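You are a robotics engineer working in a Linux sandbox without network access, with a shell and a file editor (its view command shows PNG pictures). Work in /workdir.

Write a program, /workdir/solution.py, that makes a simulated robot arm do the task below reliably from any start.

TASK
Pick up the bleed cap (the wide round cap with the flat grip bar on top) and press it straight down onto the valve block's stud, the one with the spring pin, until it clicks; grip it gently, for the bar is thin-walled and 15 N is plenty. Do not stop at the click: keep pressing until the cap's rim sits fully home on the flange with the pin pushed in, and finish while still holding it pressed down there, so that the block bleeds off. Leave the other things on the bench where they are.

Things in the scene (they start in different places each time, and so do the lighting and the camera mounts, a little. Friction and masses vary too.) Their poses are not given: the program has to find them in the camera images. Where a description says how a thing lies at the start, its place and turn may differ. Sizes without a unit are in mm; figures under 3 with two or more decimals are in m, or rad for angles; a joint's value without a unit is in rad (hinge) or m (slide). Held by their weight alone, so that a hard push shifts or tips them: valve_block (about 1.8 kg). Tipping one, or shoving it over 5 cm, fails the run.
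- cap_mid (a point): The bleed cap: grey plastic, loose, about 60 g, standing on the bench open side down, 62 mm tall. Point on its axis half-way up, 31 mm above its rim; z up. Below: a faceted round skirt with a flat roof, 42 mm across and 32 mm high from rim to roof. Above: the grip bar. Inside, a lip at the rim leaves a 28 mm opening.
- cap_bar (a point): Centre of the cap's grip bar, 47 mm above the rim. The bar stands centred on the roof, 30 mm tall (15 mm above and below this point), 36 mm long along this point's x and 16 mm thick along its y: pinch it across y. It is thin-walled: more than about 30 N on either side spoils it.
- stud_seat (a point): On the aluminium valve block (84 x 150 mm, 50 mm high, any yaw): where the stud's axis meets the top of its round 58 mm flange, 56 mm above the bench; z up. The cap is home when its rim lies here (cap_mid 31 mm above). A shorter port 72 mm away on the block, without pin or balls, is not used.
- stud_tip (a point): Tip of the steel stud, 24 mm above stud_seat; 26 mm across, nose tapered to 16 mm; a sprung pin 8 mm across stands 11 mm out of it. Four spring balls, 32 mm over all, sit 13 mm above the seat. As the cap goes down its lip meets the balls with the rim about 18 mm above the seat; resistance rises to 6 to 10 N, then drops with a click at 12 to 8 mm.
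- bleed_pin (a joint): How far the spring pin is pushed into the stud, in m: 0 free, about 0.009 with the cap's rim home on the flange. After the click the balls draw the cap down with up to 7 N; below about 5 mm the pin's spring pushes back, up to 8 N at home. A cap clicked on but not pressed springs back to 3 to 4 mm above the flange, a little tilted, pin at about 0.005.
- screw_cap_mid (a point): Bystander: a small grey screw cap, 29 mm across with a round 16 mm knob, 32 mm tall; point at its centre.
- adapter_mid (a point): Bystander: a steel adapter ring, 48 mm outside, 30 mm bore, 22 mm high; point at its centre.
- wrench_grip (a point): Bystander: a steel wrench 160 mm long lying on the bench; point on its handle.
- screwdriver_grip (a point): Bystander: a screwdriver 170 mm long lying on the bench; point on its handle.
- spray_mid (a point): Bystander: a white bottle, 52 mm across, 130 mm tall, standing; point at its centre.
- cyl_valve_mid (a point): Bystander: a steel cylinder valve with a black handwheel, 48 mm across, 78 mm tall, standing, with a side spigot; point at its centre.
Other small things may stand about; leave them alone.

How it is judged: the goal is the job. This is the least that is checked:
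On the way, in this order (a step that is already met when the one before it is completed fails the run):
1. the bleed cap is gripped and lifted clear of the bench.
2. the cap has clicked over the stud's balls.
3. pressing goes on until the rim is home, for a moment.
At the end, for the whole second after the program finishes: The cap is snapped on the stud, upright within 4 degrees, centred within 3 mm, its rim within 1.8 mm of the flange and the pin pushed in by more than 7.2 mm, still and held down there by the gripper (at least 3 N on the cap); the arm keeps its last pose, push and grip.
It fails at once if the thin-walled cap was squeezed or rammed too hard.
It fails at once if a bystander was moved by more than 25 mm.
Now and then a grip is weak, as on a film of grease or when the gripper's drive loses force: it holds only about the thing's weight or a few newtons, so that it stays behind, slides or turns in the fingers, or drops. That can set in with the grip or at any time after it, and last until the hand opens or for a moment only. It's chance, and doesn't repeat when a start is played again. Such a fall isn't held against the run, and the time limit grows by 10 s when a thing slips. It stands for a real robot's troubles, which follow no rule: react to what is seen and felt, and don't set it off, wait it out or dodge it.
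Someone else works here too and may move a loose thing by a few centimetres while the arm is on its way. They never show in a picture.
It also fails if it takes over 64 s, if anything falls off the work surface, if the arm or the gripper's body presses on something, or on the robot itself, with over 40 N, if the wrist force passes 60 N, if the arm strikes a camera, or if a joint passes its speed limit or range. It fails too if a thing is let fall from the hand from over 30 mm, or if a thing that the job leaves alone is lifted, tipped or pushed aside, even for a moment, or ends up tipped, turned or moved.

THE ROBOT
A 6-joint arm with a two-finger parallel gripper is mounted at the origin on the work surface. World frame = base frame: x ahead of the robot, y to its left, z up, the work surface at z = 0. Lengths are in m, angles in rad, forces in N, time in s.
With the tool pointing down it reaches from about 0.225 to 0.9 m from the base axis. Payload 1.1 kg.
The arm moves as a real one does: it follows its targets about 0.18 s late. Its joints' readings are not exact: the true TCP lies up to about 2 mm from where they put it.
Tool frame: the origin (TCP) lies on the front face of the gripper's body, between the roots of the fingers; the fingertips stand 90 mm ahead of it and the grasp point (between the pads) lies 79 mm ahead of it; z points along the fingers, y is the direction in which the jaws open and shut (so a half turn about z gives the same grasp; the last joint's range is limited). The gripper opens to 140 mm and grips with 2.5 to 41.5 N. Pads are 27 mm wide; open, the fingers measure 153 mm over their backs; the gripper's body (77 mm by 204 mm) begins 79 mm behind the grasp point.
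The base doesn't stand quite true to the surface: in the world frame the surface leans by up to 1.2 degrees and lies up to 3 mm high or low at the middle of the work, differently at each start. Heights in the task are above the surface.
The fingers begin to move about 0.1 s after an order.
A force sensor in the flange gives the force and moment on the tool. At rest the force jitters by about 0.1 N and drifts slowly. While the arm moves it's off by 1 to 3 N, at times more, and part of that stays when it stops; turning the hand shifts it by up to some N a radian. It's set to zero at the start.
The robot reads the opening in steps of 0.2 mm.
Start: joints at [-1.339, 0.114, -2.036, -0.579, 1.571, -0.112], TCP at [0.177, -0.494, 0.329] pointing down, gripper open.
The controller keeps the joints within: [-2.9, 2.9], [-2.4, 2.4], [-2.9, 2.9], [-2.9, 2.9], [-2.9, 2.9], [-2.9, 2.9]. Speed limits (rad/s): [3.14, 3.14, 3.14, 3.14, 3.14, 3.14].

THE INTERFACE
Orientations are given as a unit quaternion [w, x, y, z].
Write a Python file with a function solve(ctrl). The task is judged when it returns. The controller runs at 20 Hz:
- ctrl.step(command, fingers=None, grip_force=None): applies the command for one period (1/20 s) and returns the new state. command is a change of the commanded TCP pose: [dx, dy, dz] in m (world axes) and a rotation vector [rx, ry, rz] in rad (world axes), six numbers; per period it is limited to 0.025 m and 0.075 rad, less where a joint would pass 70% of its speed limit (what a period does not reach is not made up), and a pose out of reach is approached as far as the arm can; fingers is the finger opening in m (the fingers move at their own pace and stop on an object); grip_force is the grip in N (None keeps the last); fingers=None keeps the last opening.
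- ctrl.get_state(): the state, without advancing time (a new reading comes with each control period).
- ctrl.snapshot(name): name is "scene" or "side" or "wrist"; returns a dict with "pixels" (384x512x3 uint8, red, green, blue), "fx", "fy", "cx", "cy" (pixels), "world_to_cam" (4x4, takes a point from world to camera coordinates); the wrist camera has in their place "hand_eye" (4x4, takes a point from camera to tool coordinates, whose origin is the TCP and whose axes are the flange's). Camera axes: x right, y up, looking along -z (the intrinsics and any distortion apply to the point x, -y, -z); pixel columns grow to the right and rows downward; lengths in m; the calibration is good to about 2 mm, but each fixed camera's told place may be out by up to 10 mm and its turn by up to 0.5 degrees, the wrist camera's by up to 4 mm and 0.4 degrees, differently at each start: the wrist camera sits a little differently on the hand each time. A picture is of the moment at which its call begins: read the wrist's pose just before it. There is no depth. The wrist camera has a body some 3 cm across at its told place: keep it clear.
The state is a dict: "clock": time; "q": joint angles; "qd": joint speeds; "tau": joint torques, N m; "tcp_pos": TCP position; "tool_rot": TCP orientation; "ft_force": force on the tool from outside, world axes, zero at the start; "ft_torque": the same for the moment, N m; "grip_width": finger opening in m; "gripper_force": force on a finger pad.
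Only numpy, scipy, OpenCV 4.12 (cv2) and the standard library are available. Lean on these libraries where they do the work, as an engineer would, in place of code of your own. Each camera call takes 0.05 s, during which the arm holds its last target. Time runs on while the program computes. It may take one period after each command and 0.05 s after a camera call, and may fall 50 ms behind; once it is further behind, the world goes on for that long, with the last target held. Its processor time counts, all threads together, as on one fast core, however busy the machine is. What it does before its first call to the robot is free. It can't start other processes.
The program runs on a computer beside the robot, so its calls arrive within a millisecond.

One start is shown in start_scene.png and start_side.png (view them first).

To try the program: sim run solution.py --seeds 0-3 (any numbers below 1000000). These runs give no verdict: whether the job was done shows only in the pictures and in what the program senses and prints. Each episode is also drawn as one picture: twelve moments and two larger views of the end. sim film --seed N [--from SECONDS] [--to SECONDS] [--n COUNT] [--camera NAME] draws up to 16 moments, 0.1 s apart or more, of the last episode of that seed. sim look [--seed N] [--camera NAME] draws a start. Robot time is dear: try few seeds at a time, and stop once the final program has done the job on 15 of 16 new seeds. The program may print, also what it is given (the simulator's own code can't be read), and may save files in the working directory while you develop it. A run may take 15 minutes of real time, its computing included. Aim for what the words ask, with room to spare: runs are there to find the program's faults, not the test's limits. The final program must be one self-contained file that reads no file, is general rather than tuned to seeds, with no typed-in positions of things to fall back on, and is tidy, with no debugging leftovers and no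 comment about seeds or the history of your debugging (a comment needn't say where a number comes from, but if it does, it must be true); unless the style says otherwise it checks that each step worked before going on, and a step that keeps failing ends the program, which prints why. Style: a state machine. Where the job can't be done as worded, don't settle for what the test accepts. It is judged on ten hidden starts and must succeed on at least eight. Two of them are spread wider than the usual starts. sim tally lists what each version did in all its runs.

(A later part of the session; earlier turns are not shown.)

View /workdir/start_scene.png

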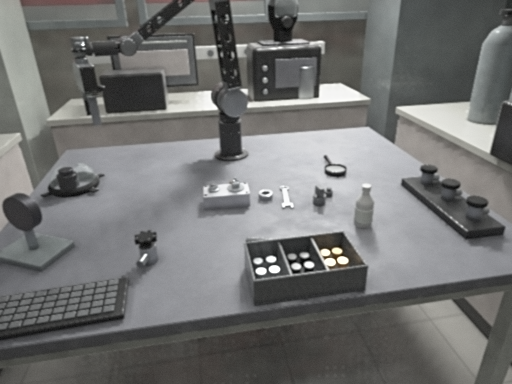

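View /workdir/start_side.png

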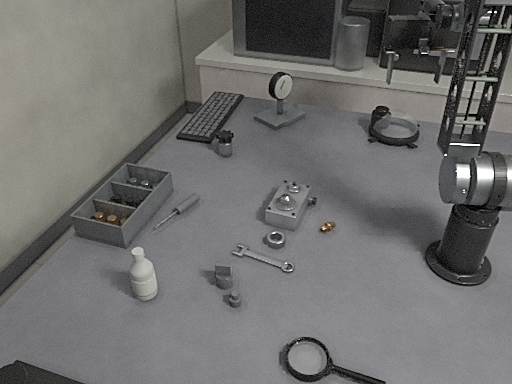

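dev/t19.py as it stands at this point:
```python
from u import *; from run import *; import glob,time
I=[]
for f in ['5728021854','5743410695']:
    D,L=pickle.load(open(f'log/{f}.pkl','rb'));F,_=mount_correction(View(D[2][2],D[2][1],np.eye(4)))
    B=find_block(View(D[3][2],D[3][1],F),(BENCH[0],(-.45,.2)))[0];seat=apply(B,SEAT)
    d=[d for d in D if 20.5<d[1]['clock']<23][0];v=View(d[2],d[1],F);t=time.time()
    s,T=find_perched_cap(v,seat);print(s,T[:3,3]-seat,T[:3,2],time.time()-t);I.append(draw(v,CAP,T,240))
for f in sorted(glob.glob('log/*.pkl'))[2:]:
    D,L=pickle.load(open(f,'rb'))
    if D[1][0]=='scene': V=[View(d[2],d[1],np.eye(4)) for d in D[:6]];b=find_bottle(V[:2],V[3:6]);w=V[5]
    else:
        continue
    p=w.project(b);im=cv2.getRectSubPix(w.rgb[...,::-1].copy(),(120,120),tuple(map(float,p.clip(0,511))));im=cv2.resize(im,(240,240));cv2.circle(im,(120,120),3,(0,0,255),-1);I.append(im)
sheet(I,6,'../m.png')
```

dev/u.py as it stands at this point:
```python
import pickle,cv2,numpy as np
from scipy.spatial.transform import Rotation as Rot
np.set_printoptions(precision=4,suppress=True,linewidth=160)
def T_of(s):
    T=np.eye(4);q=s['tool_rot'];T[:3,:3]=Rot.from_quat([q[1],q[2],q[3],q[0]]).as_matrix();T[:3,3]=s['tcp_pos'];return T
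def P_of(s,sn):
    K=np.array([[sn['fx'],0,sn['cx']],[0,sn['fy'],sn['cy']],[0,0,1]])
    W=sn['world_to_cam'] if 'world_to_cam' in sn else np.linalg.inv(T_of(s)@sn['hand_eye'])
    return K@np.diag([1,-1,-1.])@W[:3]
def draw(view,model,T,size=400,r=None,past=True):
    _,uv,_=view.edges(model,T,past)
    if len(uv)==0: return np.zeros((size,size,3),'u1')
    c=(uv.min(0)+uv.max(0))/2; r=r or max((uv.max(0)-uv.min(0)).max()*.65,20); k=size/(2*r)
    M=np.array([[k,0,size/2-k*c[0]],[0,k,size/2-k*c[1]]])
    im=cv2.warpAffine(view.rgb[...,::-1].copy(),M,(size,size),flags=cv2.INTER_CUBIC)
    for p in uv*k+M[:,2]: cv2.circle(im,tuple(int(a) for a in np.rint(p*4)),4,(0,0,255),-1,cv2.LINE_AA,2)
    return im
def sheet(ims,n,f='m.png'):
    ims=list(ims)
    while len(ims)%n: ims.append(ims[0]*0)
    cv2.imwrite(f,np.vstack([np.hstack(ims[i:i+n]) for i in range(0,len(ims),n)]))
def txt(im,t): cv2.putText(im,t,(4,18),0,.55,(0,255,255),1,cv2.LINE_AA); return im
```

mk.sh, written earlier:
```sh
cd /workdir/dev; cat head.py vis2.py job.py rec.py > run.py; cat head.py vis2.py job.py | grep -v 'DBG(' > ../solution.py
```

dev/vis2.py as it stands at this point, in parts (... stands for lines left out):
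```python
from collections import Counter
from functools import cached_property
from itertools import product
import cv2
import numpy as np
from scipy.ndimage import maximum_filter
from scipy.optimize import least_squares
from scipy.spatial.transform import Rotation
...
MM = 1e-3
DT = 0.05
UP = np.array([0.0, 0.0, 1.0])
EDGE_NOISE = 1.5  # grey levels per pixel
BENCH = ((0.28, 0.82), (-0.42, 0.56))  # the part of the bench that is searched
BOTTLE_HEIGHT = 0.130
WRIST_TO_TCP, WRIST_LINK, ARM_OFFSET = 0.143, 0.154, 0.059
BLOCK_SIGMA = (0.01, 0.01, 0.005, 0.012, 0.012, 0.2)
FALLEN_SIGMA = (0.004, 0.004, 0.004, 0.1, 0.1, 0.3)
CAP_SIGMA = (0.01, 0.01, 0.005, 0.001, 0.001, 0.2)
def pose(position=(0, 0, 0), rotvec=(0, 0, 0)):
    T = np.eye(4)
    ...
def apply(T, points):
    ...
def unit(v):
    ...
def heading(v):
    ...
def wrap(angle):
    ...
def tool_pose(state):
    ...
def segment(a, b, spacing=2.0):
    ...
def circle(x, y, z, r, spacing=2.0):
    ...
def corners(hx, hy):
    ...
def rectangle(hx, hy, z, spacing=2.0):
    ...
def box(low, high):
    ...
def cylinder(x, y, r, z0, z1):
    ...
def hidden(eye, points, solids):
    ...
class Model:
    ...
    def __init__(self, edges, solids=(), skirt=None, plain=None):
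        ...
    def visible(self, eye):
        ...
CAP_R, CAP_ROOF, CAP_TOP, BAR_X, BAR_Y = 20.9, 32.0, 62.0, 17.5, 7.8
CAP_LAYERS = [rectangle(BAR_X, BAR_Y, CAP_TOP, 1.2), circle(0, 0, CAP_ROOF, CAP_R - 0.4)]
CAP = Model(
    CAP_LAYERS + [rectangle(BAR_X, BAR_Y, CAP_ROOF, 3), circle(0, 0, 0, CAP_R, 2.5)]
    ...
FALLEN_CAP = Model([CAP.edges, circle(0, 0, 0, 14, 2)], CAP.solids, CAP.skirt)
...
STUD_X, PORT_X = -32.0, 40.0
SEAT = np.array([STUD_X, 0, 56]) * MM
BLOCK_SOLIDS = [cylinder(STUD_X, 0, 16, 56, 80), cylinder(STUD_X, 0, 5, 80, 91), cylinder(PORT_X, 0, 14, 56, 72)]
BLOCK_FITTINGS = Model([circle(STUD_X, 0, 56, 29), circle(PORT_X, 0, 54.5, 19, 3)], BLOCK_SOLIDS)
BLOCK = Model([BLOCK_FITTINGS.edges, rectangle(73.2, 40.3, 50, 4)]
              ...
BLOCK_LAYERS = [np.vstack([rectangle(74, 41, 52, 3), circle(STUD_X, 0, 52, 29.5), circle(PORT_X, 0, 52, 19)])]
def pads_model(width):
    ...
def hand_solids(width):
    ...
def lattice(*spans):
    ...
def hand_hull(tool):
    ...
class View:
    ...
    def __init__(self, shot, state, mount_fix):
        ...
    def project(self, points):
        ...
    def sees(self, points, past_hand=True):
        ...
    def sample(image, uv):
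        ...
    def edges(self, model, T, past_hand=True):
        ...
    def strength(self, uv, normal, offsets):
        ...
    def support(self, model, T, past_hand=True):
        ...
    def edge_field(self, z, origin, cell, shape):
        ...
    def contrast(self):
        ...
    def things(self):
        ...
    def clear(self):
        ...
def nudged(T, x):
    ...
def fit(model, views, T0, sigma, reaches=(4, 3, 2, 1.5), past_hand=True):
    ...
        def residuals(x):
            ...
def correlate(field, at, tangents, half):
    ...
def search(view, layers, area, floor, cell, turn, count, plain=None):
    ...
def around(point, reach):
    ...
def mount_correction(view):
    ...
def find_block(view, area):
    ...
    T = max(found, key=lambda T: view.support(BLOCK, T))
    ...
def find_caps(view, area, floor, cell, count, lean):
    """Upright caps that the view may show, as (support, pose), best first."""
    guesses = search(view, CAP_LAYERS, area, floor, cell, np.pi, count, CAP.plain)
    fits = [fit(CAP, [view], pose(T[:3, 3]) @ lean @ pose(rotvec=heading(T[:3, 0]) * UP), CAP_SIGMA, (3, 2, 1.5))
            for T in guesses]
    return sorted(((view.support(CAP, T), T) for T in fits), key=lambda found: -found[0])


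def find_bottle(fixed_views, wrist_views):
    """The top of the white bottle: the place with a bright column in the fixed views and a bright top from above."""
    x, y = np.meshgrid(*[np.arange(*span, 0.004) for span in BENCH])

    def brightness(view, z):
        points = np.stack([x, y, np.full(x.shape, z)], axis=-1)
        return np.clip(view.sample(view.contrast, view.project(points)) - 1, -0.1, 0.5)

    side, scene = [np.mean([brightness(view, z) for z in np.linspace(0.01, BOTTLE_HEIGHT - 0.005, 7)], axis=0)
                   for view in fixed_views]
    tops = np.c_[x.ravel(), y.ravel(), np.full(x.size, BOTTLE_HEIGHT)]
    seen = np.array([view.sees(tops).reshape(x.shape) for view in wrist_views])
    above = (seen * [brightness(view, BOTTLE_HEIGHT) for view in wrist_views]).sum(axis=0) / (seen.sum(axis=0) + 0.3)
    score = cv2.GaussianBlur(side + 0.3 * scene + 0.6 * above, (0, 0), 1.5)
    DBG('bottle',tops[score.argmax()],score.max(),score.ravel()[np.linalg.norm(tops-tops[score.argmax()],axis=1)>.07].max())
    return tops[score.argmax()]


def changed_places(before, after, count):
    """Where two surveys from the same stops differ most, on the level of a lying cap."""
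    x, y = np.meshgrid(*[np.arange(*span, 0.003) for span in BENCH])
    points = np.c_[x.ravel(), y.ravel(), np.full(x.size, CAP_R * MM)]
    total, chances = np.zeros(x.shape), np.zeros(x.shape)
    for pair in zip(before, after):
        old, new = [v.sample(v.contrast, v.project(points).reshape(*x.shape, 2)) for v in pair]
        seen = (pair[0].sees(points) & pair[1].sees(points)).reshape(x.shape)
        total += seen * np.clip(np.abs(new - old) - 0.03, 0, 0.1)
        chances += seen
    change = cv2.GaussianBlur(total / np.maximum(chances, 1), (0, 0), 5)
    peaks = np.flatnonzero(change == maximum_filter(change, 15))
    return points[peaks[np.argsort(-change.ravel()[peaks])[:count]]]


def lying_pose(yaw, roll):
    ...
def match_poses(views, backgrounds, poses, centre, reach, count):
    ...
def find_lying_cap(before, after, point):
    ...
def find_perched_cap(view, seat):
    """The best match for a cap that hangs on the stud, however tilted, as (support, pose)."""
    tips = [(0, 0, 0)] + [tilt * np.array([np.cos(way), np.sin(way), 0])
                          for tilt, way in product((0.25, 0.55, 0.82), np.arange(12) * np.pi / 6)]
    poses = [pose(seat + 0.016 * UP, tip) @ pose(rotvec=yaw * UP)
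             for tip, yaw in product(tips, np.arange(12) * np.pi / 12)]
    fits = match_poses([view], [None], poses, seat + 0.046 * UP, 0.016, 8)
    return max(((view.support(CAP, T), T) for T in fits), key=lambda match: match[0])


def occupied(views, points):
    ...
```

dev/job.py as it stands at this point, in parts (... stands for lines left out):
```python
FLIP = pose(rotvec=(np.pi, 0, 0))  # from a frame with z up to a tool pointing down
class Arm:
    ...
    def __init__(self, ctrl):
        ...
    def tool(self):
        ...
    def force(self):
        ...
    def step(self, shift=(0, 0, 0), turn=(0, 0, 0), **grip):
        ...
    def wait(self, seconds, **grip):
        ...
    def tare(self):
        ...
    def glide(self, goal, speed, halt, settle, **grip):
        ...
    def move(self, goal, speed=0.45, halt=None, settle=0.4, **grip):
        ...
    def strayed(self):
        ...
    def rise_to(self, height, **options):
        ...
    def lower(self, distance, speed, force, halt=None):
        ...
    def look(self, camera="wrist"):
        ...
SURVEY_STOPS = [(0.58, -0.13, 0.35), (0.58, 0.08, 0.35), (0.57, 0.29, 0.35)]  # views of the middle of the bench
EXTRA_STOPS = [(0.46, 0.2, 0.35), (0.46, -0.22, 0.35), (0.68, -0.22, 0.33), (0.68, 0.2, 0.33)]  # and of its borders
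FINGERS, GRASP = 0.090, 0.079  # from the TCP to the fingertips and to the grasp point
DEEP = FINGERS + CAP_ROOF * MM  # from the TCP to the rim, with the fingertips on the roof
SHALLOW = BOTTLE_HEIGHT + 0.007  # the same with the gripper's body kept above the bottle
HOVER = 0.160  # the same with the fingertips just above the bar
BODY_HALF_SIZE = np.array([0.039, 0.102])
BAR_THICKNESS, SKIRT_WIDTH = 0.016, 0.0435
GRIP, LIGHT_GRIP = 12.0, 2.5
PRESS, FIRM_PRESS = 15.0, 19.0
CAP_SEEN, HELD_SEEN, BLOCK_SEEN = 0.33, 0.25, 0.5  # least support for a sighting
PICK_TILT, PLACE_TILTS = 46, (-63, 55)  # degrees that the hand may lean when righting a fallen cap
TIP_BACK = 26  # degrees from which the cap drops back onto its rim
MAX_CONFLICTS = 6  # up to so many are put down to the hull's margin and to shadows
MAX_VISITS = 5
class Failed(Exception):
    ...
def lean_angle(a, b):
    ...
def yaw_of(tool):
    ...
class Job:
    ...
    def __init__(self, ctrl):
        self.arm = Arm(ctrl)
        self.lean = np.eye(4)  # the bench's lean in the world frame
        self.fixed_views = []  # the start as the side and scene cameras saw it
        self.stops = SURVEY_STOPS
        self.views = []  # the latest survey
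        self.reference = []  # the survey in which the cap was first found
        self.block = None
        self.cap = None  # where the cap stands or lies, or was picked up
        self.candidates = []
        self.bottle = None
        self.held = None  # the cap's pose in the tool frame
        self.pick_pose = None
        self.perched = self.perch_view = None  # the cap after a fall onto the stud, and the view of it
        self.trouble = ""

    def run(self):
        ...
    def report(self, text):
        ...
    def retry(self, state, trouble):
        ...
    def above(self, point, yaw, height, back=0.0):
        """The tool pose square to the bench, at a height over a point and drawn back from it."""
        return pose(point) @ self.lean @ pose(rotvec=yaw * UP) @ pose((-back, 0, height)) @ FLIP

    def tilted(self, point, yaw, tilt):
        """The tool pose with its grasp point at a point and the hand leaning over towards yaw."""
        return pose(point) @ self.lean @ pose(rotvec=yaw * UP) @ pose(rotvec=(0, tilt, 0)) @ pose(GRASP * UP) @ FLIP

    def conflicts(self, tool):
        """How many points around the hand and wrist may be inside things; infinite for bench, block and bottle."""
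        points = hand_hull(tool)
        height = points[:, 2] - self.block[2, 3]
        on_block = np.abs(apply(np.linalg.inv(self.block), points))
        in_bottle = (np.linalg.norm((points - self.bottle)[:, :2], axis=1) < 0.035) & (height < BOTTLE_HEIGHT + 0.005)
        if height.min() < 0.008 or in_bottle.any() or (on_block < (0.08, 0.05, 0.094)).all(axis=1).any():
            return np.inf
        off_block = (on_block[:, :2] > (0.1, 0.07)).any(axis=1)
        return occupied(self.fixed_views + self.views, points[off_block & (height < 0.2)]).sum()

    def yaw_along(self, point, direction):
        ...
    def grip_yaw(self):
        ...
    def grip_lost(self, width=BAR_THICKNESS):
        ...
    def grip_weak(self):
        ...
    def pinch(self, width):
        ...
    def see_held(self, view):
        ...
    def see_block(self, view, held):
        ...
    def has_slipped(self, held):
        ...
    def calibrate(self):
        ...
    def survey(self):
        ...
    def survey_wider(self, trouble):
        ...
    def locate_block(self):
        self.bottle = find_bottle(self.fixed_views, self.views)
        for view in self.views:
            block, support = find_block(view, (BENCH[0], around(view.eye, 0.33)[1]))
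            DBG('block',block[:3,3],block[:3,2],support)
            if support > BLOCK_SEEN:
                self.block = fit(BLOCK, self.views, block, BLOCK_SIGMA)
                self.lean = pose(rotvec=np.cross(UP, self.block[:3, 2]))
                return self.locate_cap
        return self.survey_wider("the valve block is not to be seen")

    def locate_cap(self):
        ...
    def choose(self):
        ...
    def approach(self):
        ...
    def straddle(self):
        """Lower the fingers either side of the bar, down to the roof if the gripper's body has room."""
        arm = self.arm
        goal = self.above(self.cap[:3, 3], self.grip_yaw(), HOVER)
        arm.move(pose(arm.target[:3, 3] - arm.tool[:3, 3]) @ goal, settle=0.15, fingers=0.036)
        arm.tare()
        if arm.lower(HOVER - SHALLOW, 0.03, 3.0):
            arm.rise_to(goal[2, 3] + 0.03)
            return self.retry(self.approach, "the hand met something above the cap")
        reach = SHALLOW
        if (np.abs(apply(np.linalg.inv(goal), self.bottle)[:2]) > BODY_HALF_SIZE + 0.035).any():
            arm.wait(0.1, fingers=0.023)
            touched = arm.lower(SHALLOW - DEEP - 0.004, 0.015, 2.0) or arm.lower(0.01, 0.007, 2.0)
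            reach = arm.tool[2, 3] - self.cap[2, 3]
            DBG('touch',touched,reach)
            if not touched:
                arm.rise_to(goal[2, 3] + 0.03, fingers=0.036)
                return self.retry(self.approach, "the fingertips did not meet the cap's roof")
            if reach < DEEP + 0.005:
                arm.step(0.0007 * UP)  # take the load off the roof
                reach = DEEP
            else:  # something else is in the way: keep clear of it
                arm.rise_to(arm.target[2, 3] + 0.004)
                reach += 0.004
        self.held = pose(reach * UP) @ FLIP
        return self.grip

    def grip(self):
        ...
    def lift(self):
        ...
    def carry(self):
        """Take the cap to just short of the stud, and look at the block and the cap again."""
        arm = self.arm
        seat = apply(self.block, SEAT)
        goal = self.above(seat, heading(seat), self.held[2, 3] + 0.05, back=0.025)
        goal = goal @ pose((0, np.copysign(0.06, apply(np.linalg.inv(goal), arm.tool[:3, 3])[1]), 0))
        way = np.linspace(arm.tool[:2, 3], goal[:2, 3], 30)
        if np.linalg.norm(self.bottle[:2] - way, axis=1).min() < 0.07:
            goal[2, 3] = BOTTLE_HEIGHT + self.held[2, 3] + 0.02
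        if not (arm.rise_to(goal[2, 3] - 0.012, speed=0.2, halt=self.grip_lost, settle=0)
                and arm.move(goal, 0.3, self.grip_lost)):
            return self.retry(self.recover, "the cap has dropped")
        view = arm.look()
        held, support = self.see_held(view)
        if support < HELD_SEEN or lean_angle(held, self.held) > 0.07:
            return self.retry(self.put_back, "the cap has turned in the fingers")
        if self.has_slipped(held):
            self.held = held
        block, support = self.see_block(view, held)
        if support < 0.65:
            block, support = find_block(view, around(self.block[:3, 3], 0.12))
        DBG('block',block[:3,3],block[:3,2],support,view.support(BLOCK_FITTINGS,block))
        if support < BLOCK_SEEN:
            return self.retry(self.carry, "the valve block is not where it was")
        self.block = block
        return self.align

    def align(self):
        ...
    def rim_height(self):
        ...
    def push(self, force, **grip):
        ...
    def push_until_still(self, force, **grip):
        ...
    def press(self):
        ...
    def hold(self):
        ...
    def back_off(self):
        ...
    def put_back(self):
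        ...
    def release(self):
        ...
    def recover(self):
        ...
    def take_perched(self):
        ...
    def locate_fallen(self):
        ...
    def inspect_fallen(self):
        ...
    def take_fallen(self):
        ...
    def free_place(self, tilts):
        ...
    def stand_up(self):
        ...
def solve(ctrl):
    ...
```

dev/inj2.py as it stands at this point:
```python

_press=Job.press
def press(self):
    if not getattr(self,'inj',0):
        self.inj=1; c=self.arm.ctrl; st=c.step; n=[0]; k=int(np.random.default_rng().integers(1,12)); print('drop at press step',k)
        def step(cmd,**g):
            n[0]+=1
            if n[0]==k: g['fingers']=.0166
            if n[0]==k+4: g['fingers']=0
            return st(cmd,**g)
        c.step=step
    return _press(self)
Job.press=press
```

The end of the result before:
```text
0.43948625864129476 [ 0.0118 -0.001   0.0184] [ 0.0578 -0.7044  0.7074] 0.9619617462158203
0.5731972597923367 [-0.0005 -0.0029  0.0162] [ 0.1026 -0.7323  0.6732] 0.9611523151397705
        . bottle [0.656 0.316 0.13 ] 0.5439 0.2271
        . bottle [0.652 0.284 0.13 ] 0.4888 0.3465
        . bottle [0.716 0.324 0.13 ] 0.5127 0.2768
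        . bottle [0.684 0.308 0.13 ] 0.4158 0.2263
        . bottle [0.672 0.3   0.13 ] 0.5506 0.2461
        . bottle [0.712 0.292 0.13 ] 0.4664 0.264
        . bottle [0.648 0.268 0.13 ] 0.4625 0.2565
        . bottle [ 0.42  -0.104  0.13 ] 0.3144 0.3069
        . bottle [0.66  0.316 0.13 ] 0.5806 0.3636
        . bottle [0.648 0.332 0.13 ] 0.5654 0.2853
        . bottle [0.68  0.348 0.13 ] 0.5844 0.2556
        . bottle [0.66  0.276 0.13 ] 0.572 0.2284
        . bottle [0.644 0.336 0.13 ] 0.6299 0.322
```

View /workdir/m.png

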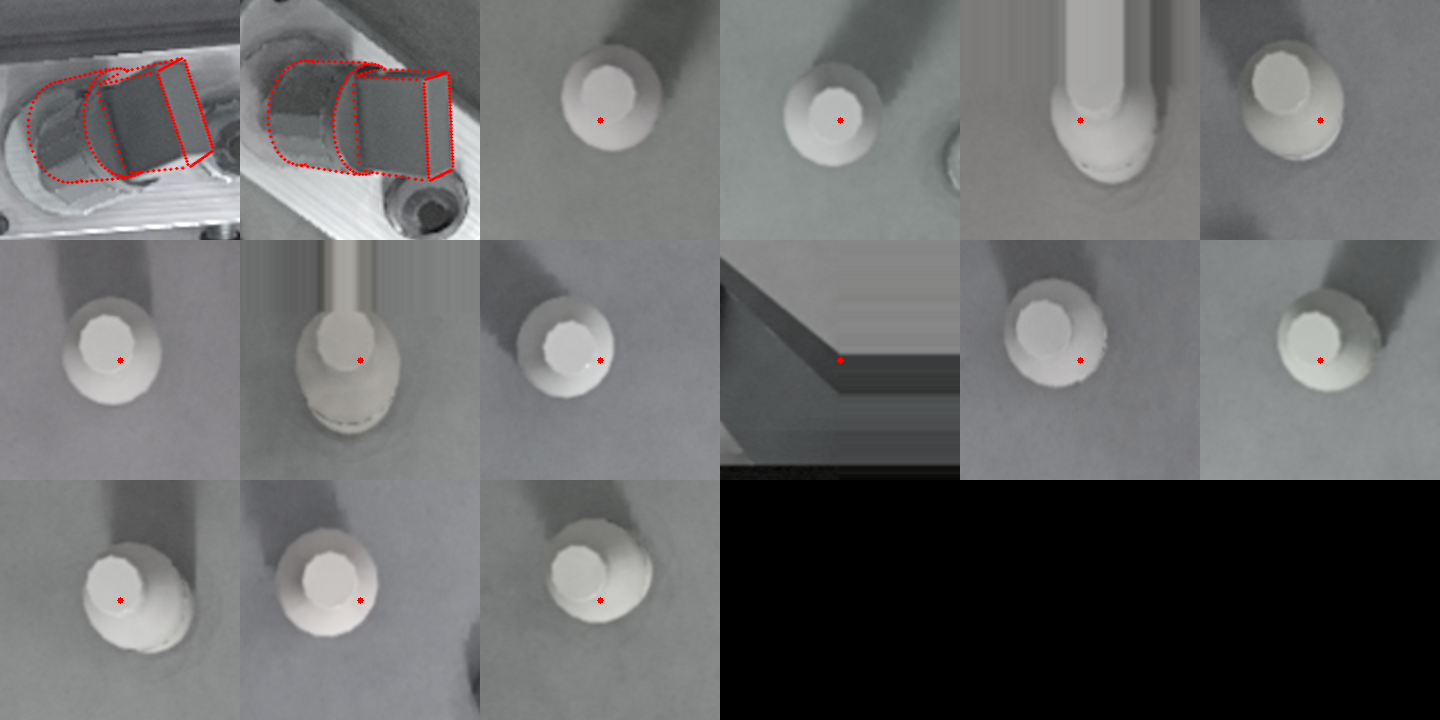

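```bash
cd /workdir/dev; python3 - <<'E'
s=open('vis2.py').read()
s=s.replace('''    score = cv2.GaussianBlur(side + 0.3 * scene + 0.6 * above, (0, 0), 1.5)
''','''    neck = circle(0, 0, 0, 13) @ np.array([[1, 1j, 0, 0, 0, 0], [0, 0, 0, 1, 1j, 0]]).T
    rings = [correlate(view.edge_field(BOTTLE_HEIGHT, (x[0, 0], y[0, 0]), cell, x.shape[::-1]),
                       neck[:, 0] / cell, neck[:, 1], 8) / len(neck) for view in wrist_views]
    score = cv2.GaussianBlur(side + 0.3 * scene + 0.6 * above, (0, 0), 3) + 0.6 * np.max(rings, axis=0)
''').replace('''bright top from above."""
    x, y = np.meshgrid(*[np.arange(*span, 0.004) for span in BENCH])''','''bright top from above."""
    cell = 0.002
    x, y = np.meshgrid(*[np.arange(*span, cell) for span in BENCH])''').replace('''"""The top of the white bottle: the place with a bright column in the fixed views and a bright top from above."""''','''"""The top of the white bottle: a bright column in the fixed views, a bright disc from above."""''')
s=s.replace("np.array([view.sees(tops).reshape(x.shape) for view in wrist_views])","np.array([view.sample(view.clear, view.project(tops).reshape(*x.shape, 2)) * view.sees(tops, False).reshape(x.shape)\n                     for view in wrist_views])")
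s=s.replace("product((0.25, 0.55, 0.82), np.arange(12) * np.pi / 6)","product((0.22, 0.52, 0.82), np.arange(18) * np.pi / 9)").replace("seat + 0.046 * UP, 0.016, 8)","seat + 0.046 * UP, 0.006, 10)")
open('vis2.py','w').write(s)
E
sh mk.sh; time python3 t19.py
```

View /workdir/m.png

```text
0.6572385942608858 [-0.0009 -0.0012  0.0171] [ 0.2757 -0.7047  0.6538] 1.327538251876831
0.5731972597923367 [-0.0005 -0.0029  0.0162] [ 0.1026 -0.7323  0.6732] 1.3872888088226318
        . bottle [0.656 0.318 0.13 ] 0.7544872 0.5543291
        . bottle [0.656 0.288 0.13 ] 0.95761764 0.5298614
        . bottle [0.718 0.324 0.13 ] 0.67773825 0.5342391
        . bottle [0.68  0.314 0.13 ] 0.73450136 0.5095699
        . bottle [0.676 0.304 0.13 ] 0.7815257 0.4982819
        . bottle [0.718 0.296 0.13 ] 0.6756224 0.506306
        . bottle [0.654 0.278 0.13 ] 0.7958919 0.48799515
        . bottle [0.548 0.136 0.13 ] 0.56143147 0.54520667
        . bottle [0.664 0.296 0.13 ] 0.74496055 0.62683725
        . bottle [0.654 0.336 0.13 ] 0.86802 0.5503067
        . bottle [0.682 0.352 0.13 ] 0.9236187 0.5519297
        . bottle [0.668 0.294 0.13 ] 0.7678522 0.58552605
        . bottle [0.646 0.334 0.13 ] 0.8684809 0.7393578

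real	0m6.808s
user	0m11.914s
sys	0m0.127s
```

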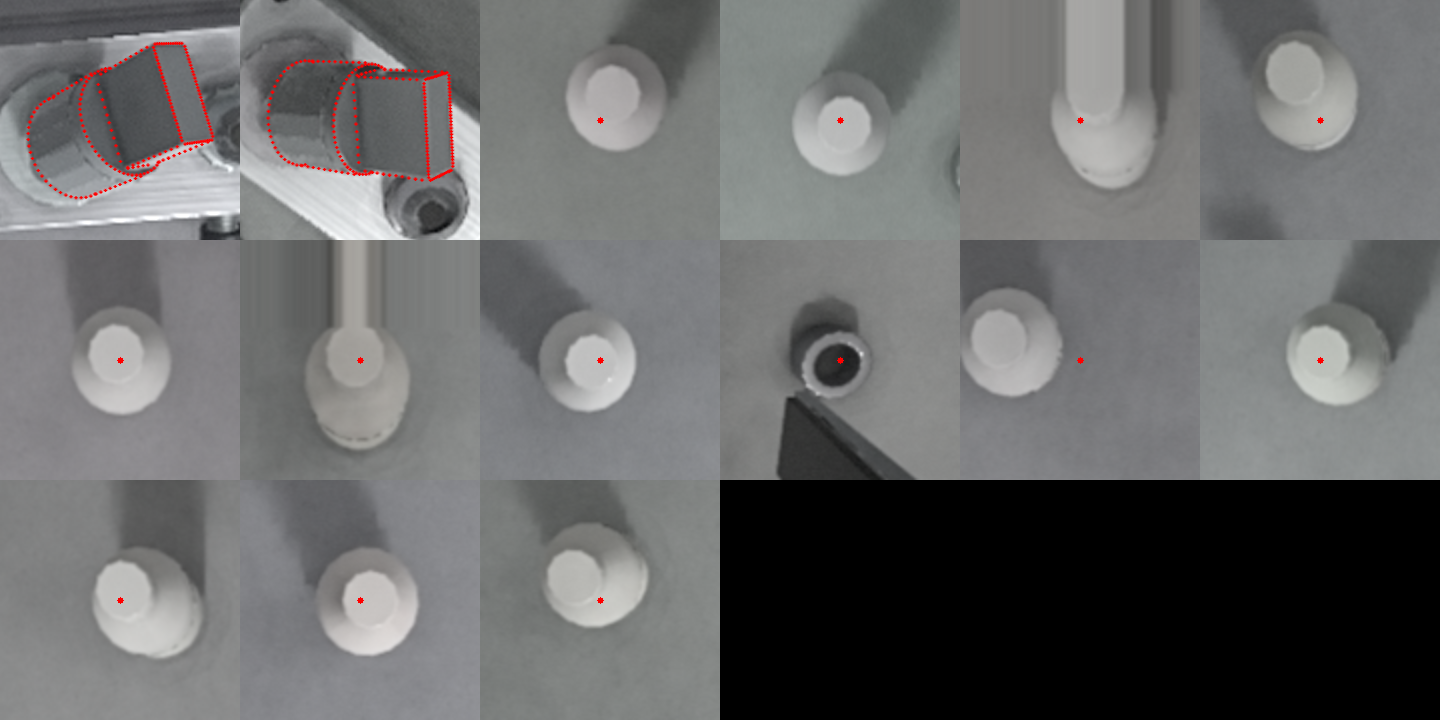

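```bash
cd /workdir/dev; python3 - <<'E'
s=open('vis2.py').read()
a=s.index("def find_bottle(");b=s.index("def changed_places")
s=s[:a]+'''def bottle_places(fixed_views, wrist_views):
    """Where the top of the white bottle may be: a bright column in the fixed views, a bright spot from above."""
    x, y = np.meshgrid(*[np.arange(*span, 0.004) for span in BENCH])

    def brightness(view, z):
        points = np.stack([x, y, np.full(x.shape, z)], axis=-1)
        return np.clip(view.sample(view.contrast, view.project(points)) - 1, -0.1, 0.5)

    side, scene = [np.mean([brightness(view, z) for z in np.linspace(0.01, BOTTLE_HEIGHT - 0.005, 7)], axis=0)
                   for view in fixed_views]
    tops = np.c_[x.ravel(), y.ravel(), np.full(x.size, BOTTLE_HEIGHT)]
    seen = np.array([view.sees(tops).reshape(x.shape) for view in wrist_views])
    above = (seen * [brightness(view, BOTTLE_HEIGHT) for view in wrist_views]).sum(axis=0) / (seen.sum(axis=0) + 0.3)
    score = cv2.GaussianBlur(side + 0.3 * scene + 0.6 * above, (0, 0), 1.5)
    return tops[((score == maximum_filter(score, 7)) & (score > 0.72 * score.max())).ravel()]


'''+s[b:]
open('vis2.py','w').write(s)
s=open('job.py').read()
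s=s.replace("self.bottle = None","self.bottles = None  # the places where the bottle's top may be").replace("self.bottle = find_bottle(self.fixed_views, self.views)","self.bottles = bottle_places(self.fixed_views, self.views)\n        DBG('bottles',self.bottles[:,:2].tolist())")
s=s.replace("if (np.abs(apply(np.linalg.inv(goal), self.bottle)[:2]) > BODY_HALF_SIZE + 0.035).any():","if (np.abs(apply(np.linalg.inv(goal), self.bottles)[:, :2]) > BODY_HALF_SIZE + 0.04).any(axis=1).all():")
s=s.replace("np.linalg.norm(self.bottle[:2] - way, axis=1).min() < 0.07","self.bottle_distance(way).min() < 0.07").replace("np.linspace(arm.tool[:2, 3], goal[:2, 3], 30)","np.linspace(arm.tool[:3, 3], goal[:3, 3], 30)")
s=s.replace("(np.linalg.norm((points - self.bottle)[:, :2], axis=1) < 0.035)","(self.bottle_distance(points) < 0.04)")
s=s.replace("    def conflicts(",'''    def bottle_distance(self, points):
        return np.linalg.norm(points[:, None, :2] - self.bottles[:, :2], axis=2).min(axis=1)

    def conflicts(''')
open('job.py','w').write(s)
E
cat > inj3.py <<'E'

_lift=Job.lift
def lift(self):
    if not getattr(self,'inj',0):
        self.inj=1; c=self.arm.ctrl; st=c.step; n=[0]; print('slide in lift')
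        def step(cmd,**g):
            n[0]+=1
            if n[0]==4: g['fingers']=.0166
            if n[0]==8: g['fingers']=0
            return st(cmd,**g)
        c.step=step
    return _lift(self)
Job.lift=lift
E
sh mk.sh; python3 - <<'E'
from u import *; from run import *; import glob
for f in sorted(glob.glob('log/*.pkl'))[2:]:
    D,L=pickle.load(open(f,'rb'))
    if D[1][0]=='scene': V=[View(d[2],d[1],np.eye(4)) for d in D[:6]];print(bottle_places(V[:2],V[3:6])[:,:2].round(3).tolist())
E
cat run.py inj2.py > run3.py;cat run.py inj3.py > run4.py; sed 's/if n\[0\]==k+4/if n[0]==k+5/; s/integers(1,12)/integers(1,3)/' run3.py > run5.py; cd ..; F="grep -v -e printed -e calibrate -e choose -e locate_block -e cand -e picture"; sim run dev/run3.py --seeds 27-28 | $F; sim run dev/run4.py --seeds 29 | $F;  sim run dev/run5.py --seeds 2 | $F
```

```text
[[0.656, 0.316]]
[[0.684, 0.24], [0.652, 0.284]]
[[0.716, 0.324]]
[[0.684, 0.308]]
[[0.672, 0.3]]
[[0.712, 0.292]]
[[0.648, 0.268]]
[[0.312, -0.244], [0.8, -0.128], [0.42, -0.104], [0.664, 0.308]]
[[0.66, 0.316]]
[[0.648, 0.332]]
[[0.68, 0.348]]
[[0.66, 0.276]]
[[0.644, 0.336]]
seed 27: ran (29.32 s, 3.17 s of it while the program computed)
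  peaks (forces smoothed over 0.04 s; joint_speed as a share of its limit): {'wrist_N': 14.72, 'joint_speed': 0.28}; upsets: ['cap was moved 32 mm at 4.8 s']
            . [-0.7706 -1.4186 -2.1464] 0.7688
      2.4 s  survey
            . bottles [[0.6560000000000004, 0.28000000000000064]]
            . block [ 0.6564 -0.2594 -0.0016] [-0.0005  0.0009  1.    ] 0.7692
      5.7 s  locate_cap
      5.7 s  approach
            . cap [0.4544 0.1972 0.0058] 0.666
            . cap [0.4533 0.1975 0.0037] 0.6748
     10.9 s  straddle
            . touch True 0.1228
     14.3 s  grip
            . grip 0.0159 11.9216 [ 0.3155  0.5397 -0.984 ]
            . held [  1.3782  -0.0774 121.79  ] 1.1516 0.5076 0.5076 11.9216
     15.0 s  lift
            . held [  1.4832  -0.1193 121.7433] 1.256 0.5629 0.5629 11.9213
     15.7 s  carry
            . held [  1.6073  -0.1146 121.8866] 1.2639 0.5799 0.5799 11.9214
            . block [ 0.6551 -0.2567  0.0012] [-0.0057 -0.0073  1.    ] 0.7579 0.6055
     18.8 s  align
            . held [  1.865   -0.1603 121.9419] 1.5417 0.5568 0.5568 11.9212
            . off [ 0.3223  2.1267 43.2201] 0.8328
            . held [  1.7236  -0.1489 121.9272] 1.3708 0.5432 0.5432 11.9211
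            . off [ 0.2588  0.1957 42.7311] 0.8141
     20.3 s  press
    drop at press step 9
            . press True 0.6565 [-2.2976 -0.188  13.7296]
     27.5 s  hold
            . held [  1.2825  -0.1394 122.1239] 1.359 0.5979 0.5979 18.7911
            . hold True [-0.4778  1.0361  0.3187] 2.1702 [-2.1766 -0.3698 14.976 ] 0.5845
     28.0 s  the cap is home and held down with 15 N
    LOG /workdir/dev/log/6027922102.pkl
seed 28: ran (50.41 s, 5.01 s of it while the program computed)
  peaks (forces smoothed over 0.04 s; joint_speed as a share of its limit): {'wrist_N': 15.11, 'joint_speed': 0.45}
            . [-2.3081  2.7776 -2.348 ] 0.8282
      2.4 s  survey
            . bottles [[0.6440000000000003, 0.3360000000000007]]
            . block [ 0.5831 -0.0292  0.0063] [-0.0026  0.0062  1.    ] 0.763
      5.7 s  locate_cap
      5.7 s  approach
            . cap [0.3917 0.2254 0.0041] 0.6052
            . cap [0.3919 0.225  0.0056] 0.4598
     11.0 s  straddle
            . touch True 0.119
     14.9 s  grip
            . grip 0.0159 12.3759 [ 0.0673 -0.1233 -0.3571]
            . held [ -0.6018   0.0481 121.6427] 0.0743 0.442 0.442 12.3759
     15.6 s  lift
            . held [ -0.8475   0.1015 121.2763] 0.1501 0.4922 0.4922 12.3759
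     16.6 s  carry
            . held [ -0.6514   0.0169 120.9324] 0.5474 0.6345 0.6345 12.3755
            . block [ 0.5806 -0.0279  0.0054] [-0.0141 -0.0057  0.9999] 0.7578 0.525
     18.9 s  align
            . held [ -0.8551   0.0147 121.4122] 0.1238 0.5375 0.5375 12.3754
            . off [ 0.6389 -0.5566 43.8191] 0.8397
            . held [ -0.8171  -0.0214 121.3618] 0.1636 0.5724 0.5724 12.375
            . off [ 0.0973  0.2908 43.8436] 0.8699
     20.4 s  press
    drop at press step 8
            . press True 0.1776 [-0.9227  0.3631 13.62  ]
     27.4 s  hold
            . held [  1.3362  -0.1542 120.2621] 4.0671 0.2093 0.4595 7.1313
            . hold True [-3.1974  4.3203  1.0674] 4.7691 [-0.7733  0.6887 14.498 ] -0.4728
     27.9 s    the cap does not sit square on the flange
     27.9 s  back_off
     30.6 s  recover
            . perched [0.0015 0.0006 0.0077] [-0.0314 -0.0061  0.9995] 0.6122
     31.7 s  take_perched
            . perched [0.0003 0.0001 0.0046] [-0.0296  0.003   0.9996] 0.6757
            . held [ -1.2417  -0.0529 130.2933] 0.8338 0.4974 0.4974 11.9991
     38.8 s  align
            . held [ -1.45    -0.114  130.4906] 0.947 0.5348 0.5348 11.999
            . off [-0.9027  2.3083 43.443 ] 0.8673
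            . held [ -1.7412  -0.1174 130.5112] 1.2331 0.5108 0.5108 11.9992
            . off [ 0.5662 -0.226  42.4926] 0.8438
     40.0 s  press
            . press True 0.0569 [-4.9289  0.4475 14.0822]
     45.7 s  hold
            . held [ -0.4632  -0.1057 122.0737] 1.4753 0.4656 0.4656 18.4439
            . hold True [-0.4591  0.5339 -0.671 ] 0.9964 [-2.5518  0.0804 14.8132] -0.4071
     49.1 s  the cap is home and held down with 15 N
    LOG /workdir/dev/log/6047502179.pkl
2 run
seed 29: ran (37.47 s, 3.72 s of it while the program computed)
  peaks (forces smoothed over 0.04 s; joint_speed as a share of its limit): {'wrist_N': 15.02, 'joint_speed': 0.28}
            . [1.4357 0.5438 1.2739] 0.8397
      2.4 s  survey
            . bottles [[0.6480000000000004, 0.30800000000000066]]
            . block [ 0.6184 -0.24    0.0033] [0.     0.0199 0.9998] 0.7354
      5.7 s  locate_cap
      5.7 s  approach
            . cap [ 0.557   0.2029 -0.0013] 0.5649
            . cap [0.5573 0.2031 0.0003] 0.6849
     10.6 s  straddle
     12.4 s  grip
            . grip 0.0159 11.9969 [-0.518  -0.2405  0.7122]
            . held [ -0.2492  -0.1063 137.2899] 0.1564 0.5303 0.5303 11.9969
     13.0 s  lift
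    slide in lift
            . held [ -0.9066  -0.204  154.6075] 0.0784 0.0967 0.3373 0.0
     13.8 s    the cap did not come up with the hand
     13.8 s  put_back
     13.8 s  release
     14.8 s  approach
            . cap [0.5564 0.2034 0.0019] 0.5549
            . cap [ 0.5555  0.2034 -0.0008] 0.7018
     16.9 s  straddle
     18.7 s  grip
            . grip 0.0159 12.0003 [-0.006   0.2157  1.0937]
            . held [ -0.0202  -0.1274 137.1941] 0.1499 0.5043 0.5043 12.0003
     19.3 s  lift
            . held [ -0.3436  -0.148  137.1761] 0.079 0.5461 0.5461 12.0
     20.1 s  carry
            . held [ -0.4597  -0.1956 137.3642] 0.2762 0.6363 0.6363 11.9999
            . block [ 0.6181 -0.2376  0.0082] [-0.0086  0.022   0.9997] 0.7599 0.5818
     22.9 s  align
            . held [ -0.2858  -0.1858 137.3562] 0.1097 0.579 0.579 12.0
            . off [-0.9097 -0.2603 44.0721] 0.8162
            . held [ -0.3137  -0.1831 137.3777] 0.1243 0.5613 0.5613 11.9999
            . off [ 0.2387  0.0242 44.0155] 0.8383
     24.4 s  press
            . press True -8.0258 [-4.7548  1.3911 14.2668]
     32.4 s  hold
            . held [  0.3309  -0.1705 122.012 ] 0.0728 0.5568 0.5568 18.3414
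            . hold True [-1.0456  2.2092  0.4091] 0.9654 [-1.2194  0.6807 13.7846] 0.4408
     36.1 s  the cap is home and held down with 14 N
    LOG /workdir/dev/log/6093121680.pkl
1 run
seed 2: ran (41.38 s, 5.03 s of it while the program computed)
  peaks (forces smoothed over 0.04 s; joint_speed as a share of its limit): {'wrist_N': 13.92, 'joint_speed': 0.41}; upsets: ['cap was moved 19 mm at 8.9 s']
            . [ 2.4647  0.5762 -1.1541] 0.8147
      2.4 s  survey
            . bottles [[0.7200000000000004, 0.3200000000000007]]
            . block [ 0.5052 -0.1869 -0.0015] [-0.0014 -0.0158  0.9999] 0.7714
      5.7 s  locate_cap
      5.7 s  approach
            . cap [0.6648 0.2642 0.0043] 0.5592
            . cap [0.6648 0.2643 0.0043] 0.7317
     10.7 s  straddle
     12.5 s  grip
            . grip 0.0159 11.9765 [ 0.1977 -0.1165  0.4902]
            . held [ -0.1882  -0.1574 137.0111] 1.0245 0.4433 0.4433 11.9765
     13.1 s  lift
            . held [ -0.28    -0.2239 137.2477] 1.2318 0.4733 0.4733 12.0
     14.2 s  carry
            . held [ -0.5317  -0.2577 137.4326] 1.137 0.5886 0.5886 12.0
            . block [ 0.5041 -0.187  -0.0013] [ 0.0037 -0.0181  0.9998] 0.7041 0.4809
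     17.2 s  align
            . held [ -0.0832  -0.1674 137.1795] 1.4782 0.5483 0.5483 12.0
            . off [-0.4574 -0.401  44.073 ] 0.8262
     18.2 s  press
    drop at press step 2
            . press False 41.2216 [ 0.0555  0.4916 -0.1245]
     18.8 s    the cap did not go down over the stud
     18.8 s  back_off
     19.5 s  recover
            . perched [ 0.0004 -0.005   0.0152] [ 0.4339 -0.5861  0.6843] 0.5373
     20.5 s  take_perched
            . perched [ 0.0019 -0.002   0.0144] [ 0.3947 -0.6383  0.6609] 0.786
            . held [  0.1728   0.0022 129.9984] 0.339 0.5468 0.5468 11.9998
     29.5 s  align
            . held [  0.3758  -0.018  129.9136] 0.8516 0.6519 0.6519 11.9998
            . off [-0.191   0.8584 43.5794] 0.7851
            . held [  0.394    0.0006 129.917 ] 0.8611 0.6624 0.6624 11.9998
            . off [-0.0607 -0.2701 42.3183] 0.7981
     30.7 s  press
            . press True 0.0662 [-3.436   1.4678 13.5971]
     36.8 s  hold
            . held [  1.4641  -0.0215 121.6188] 0.7919 0.6057 0.6057 15.0864
            . hold True [-0.7922  1.8418  0.5381] 1.2837 [-2.2957 -0.6431 14.2267] 0.0591
     40.0 s  the cap is home and held down with 14 N
    LOG /workdir/dev/log/6143183891.pkl
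1 run
```

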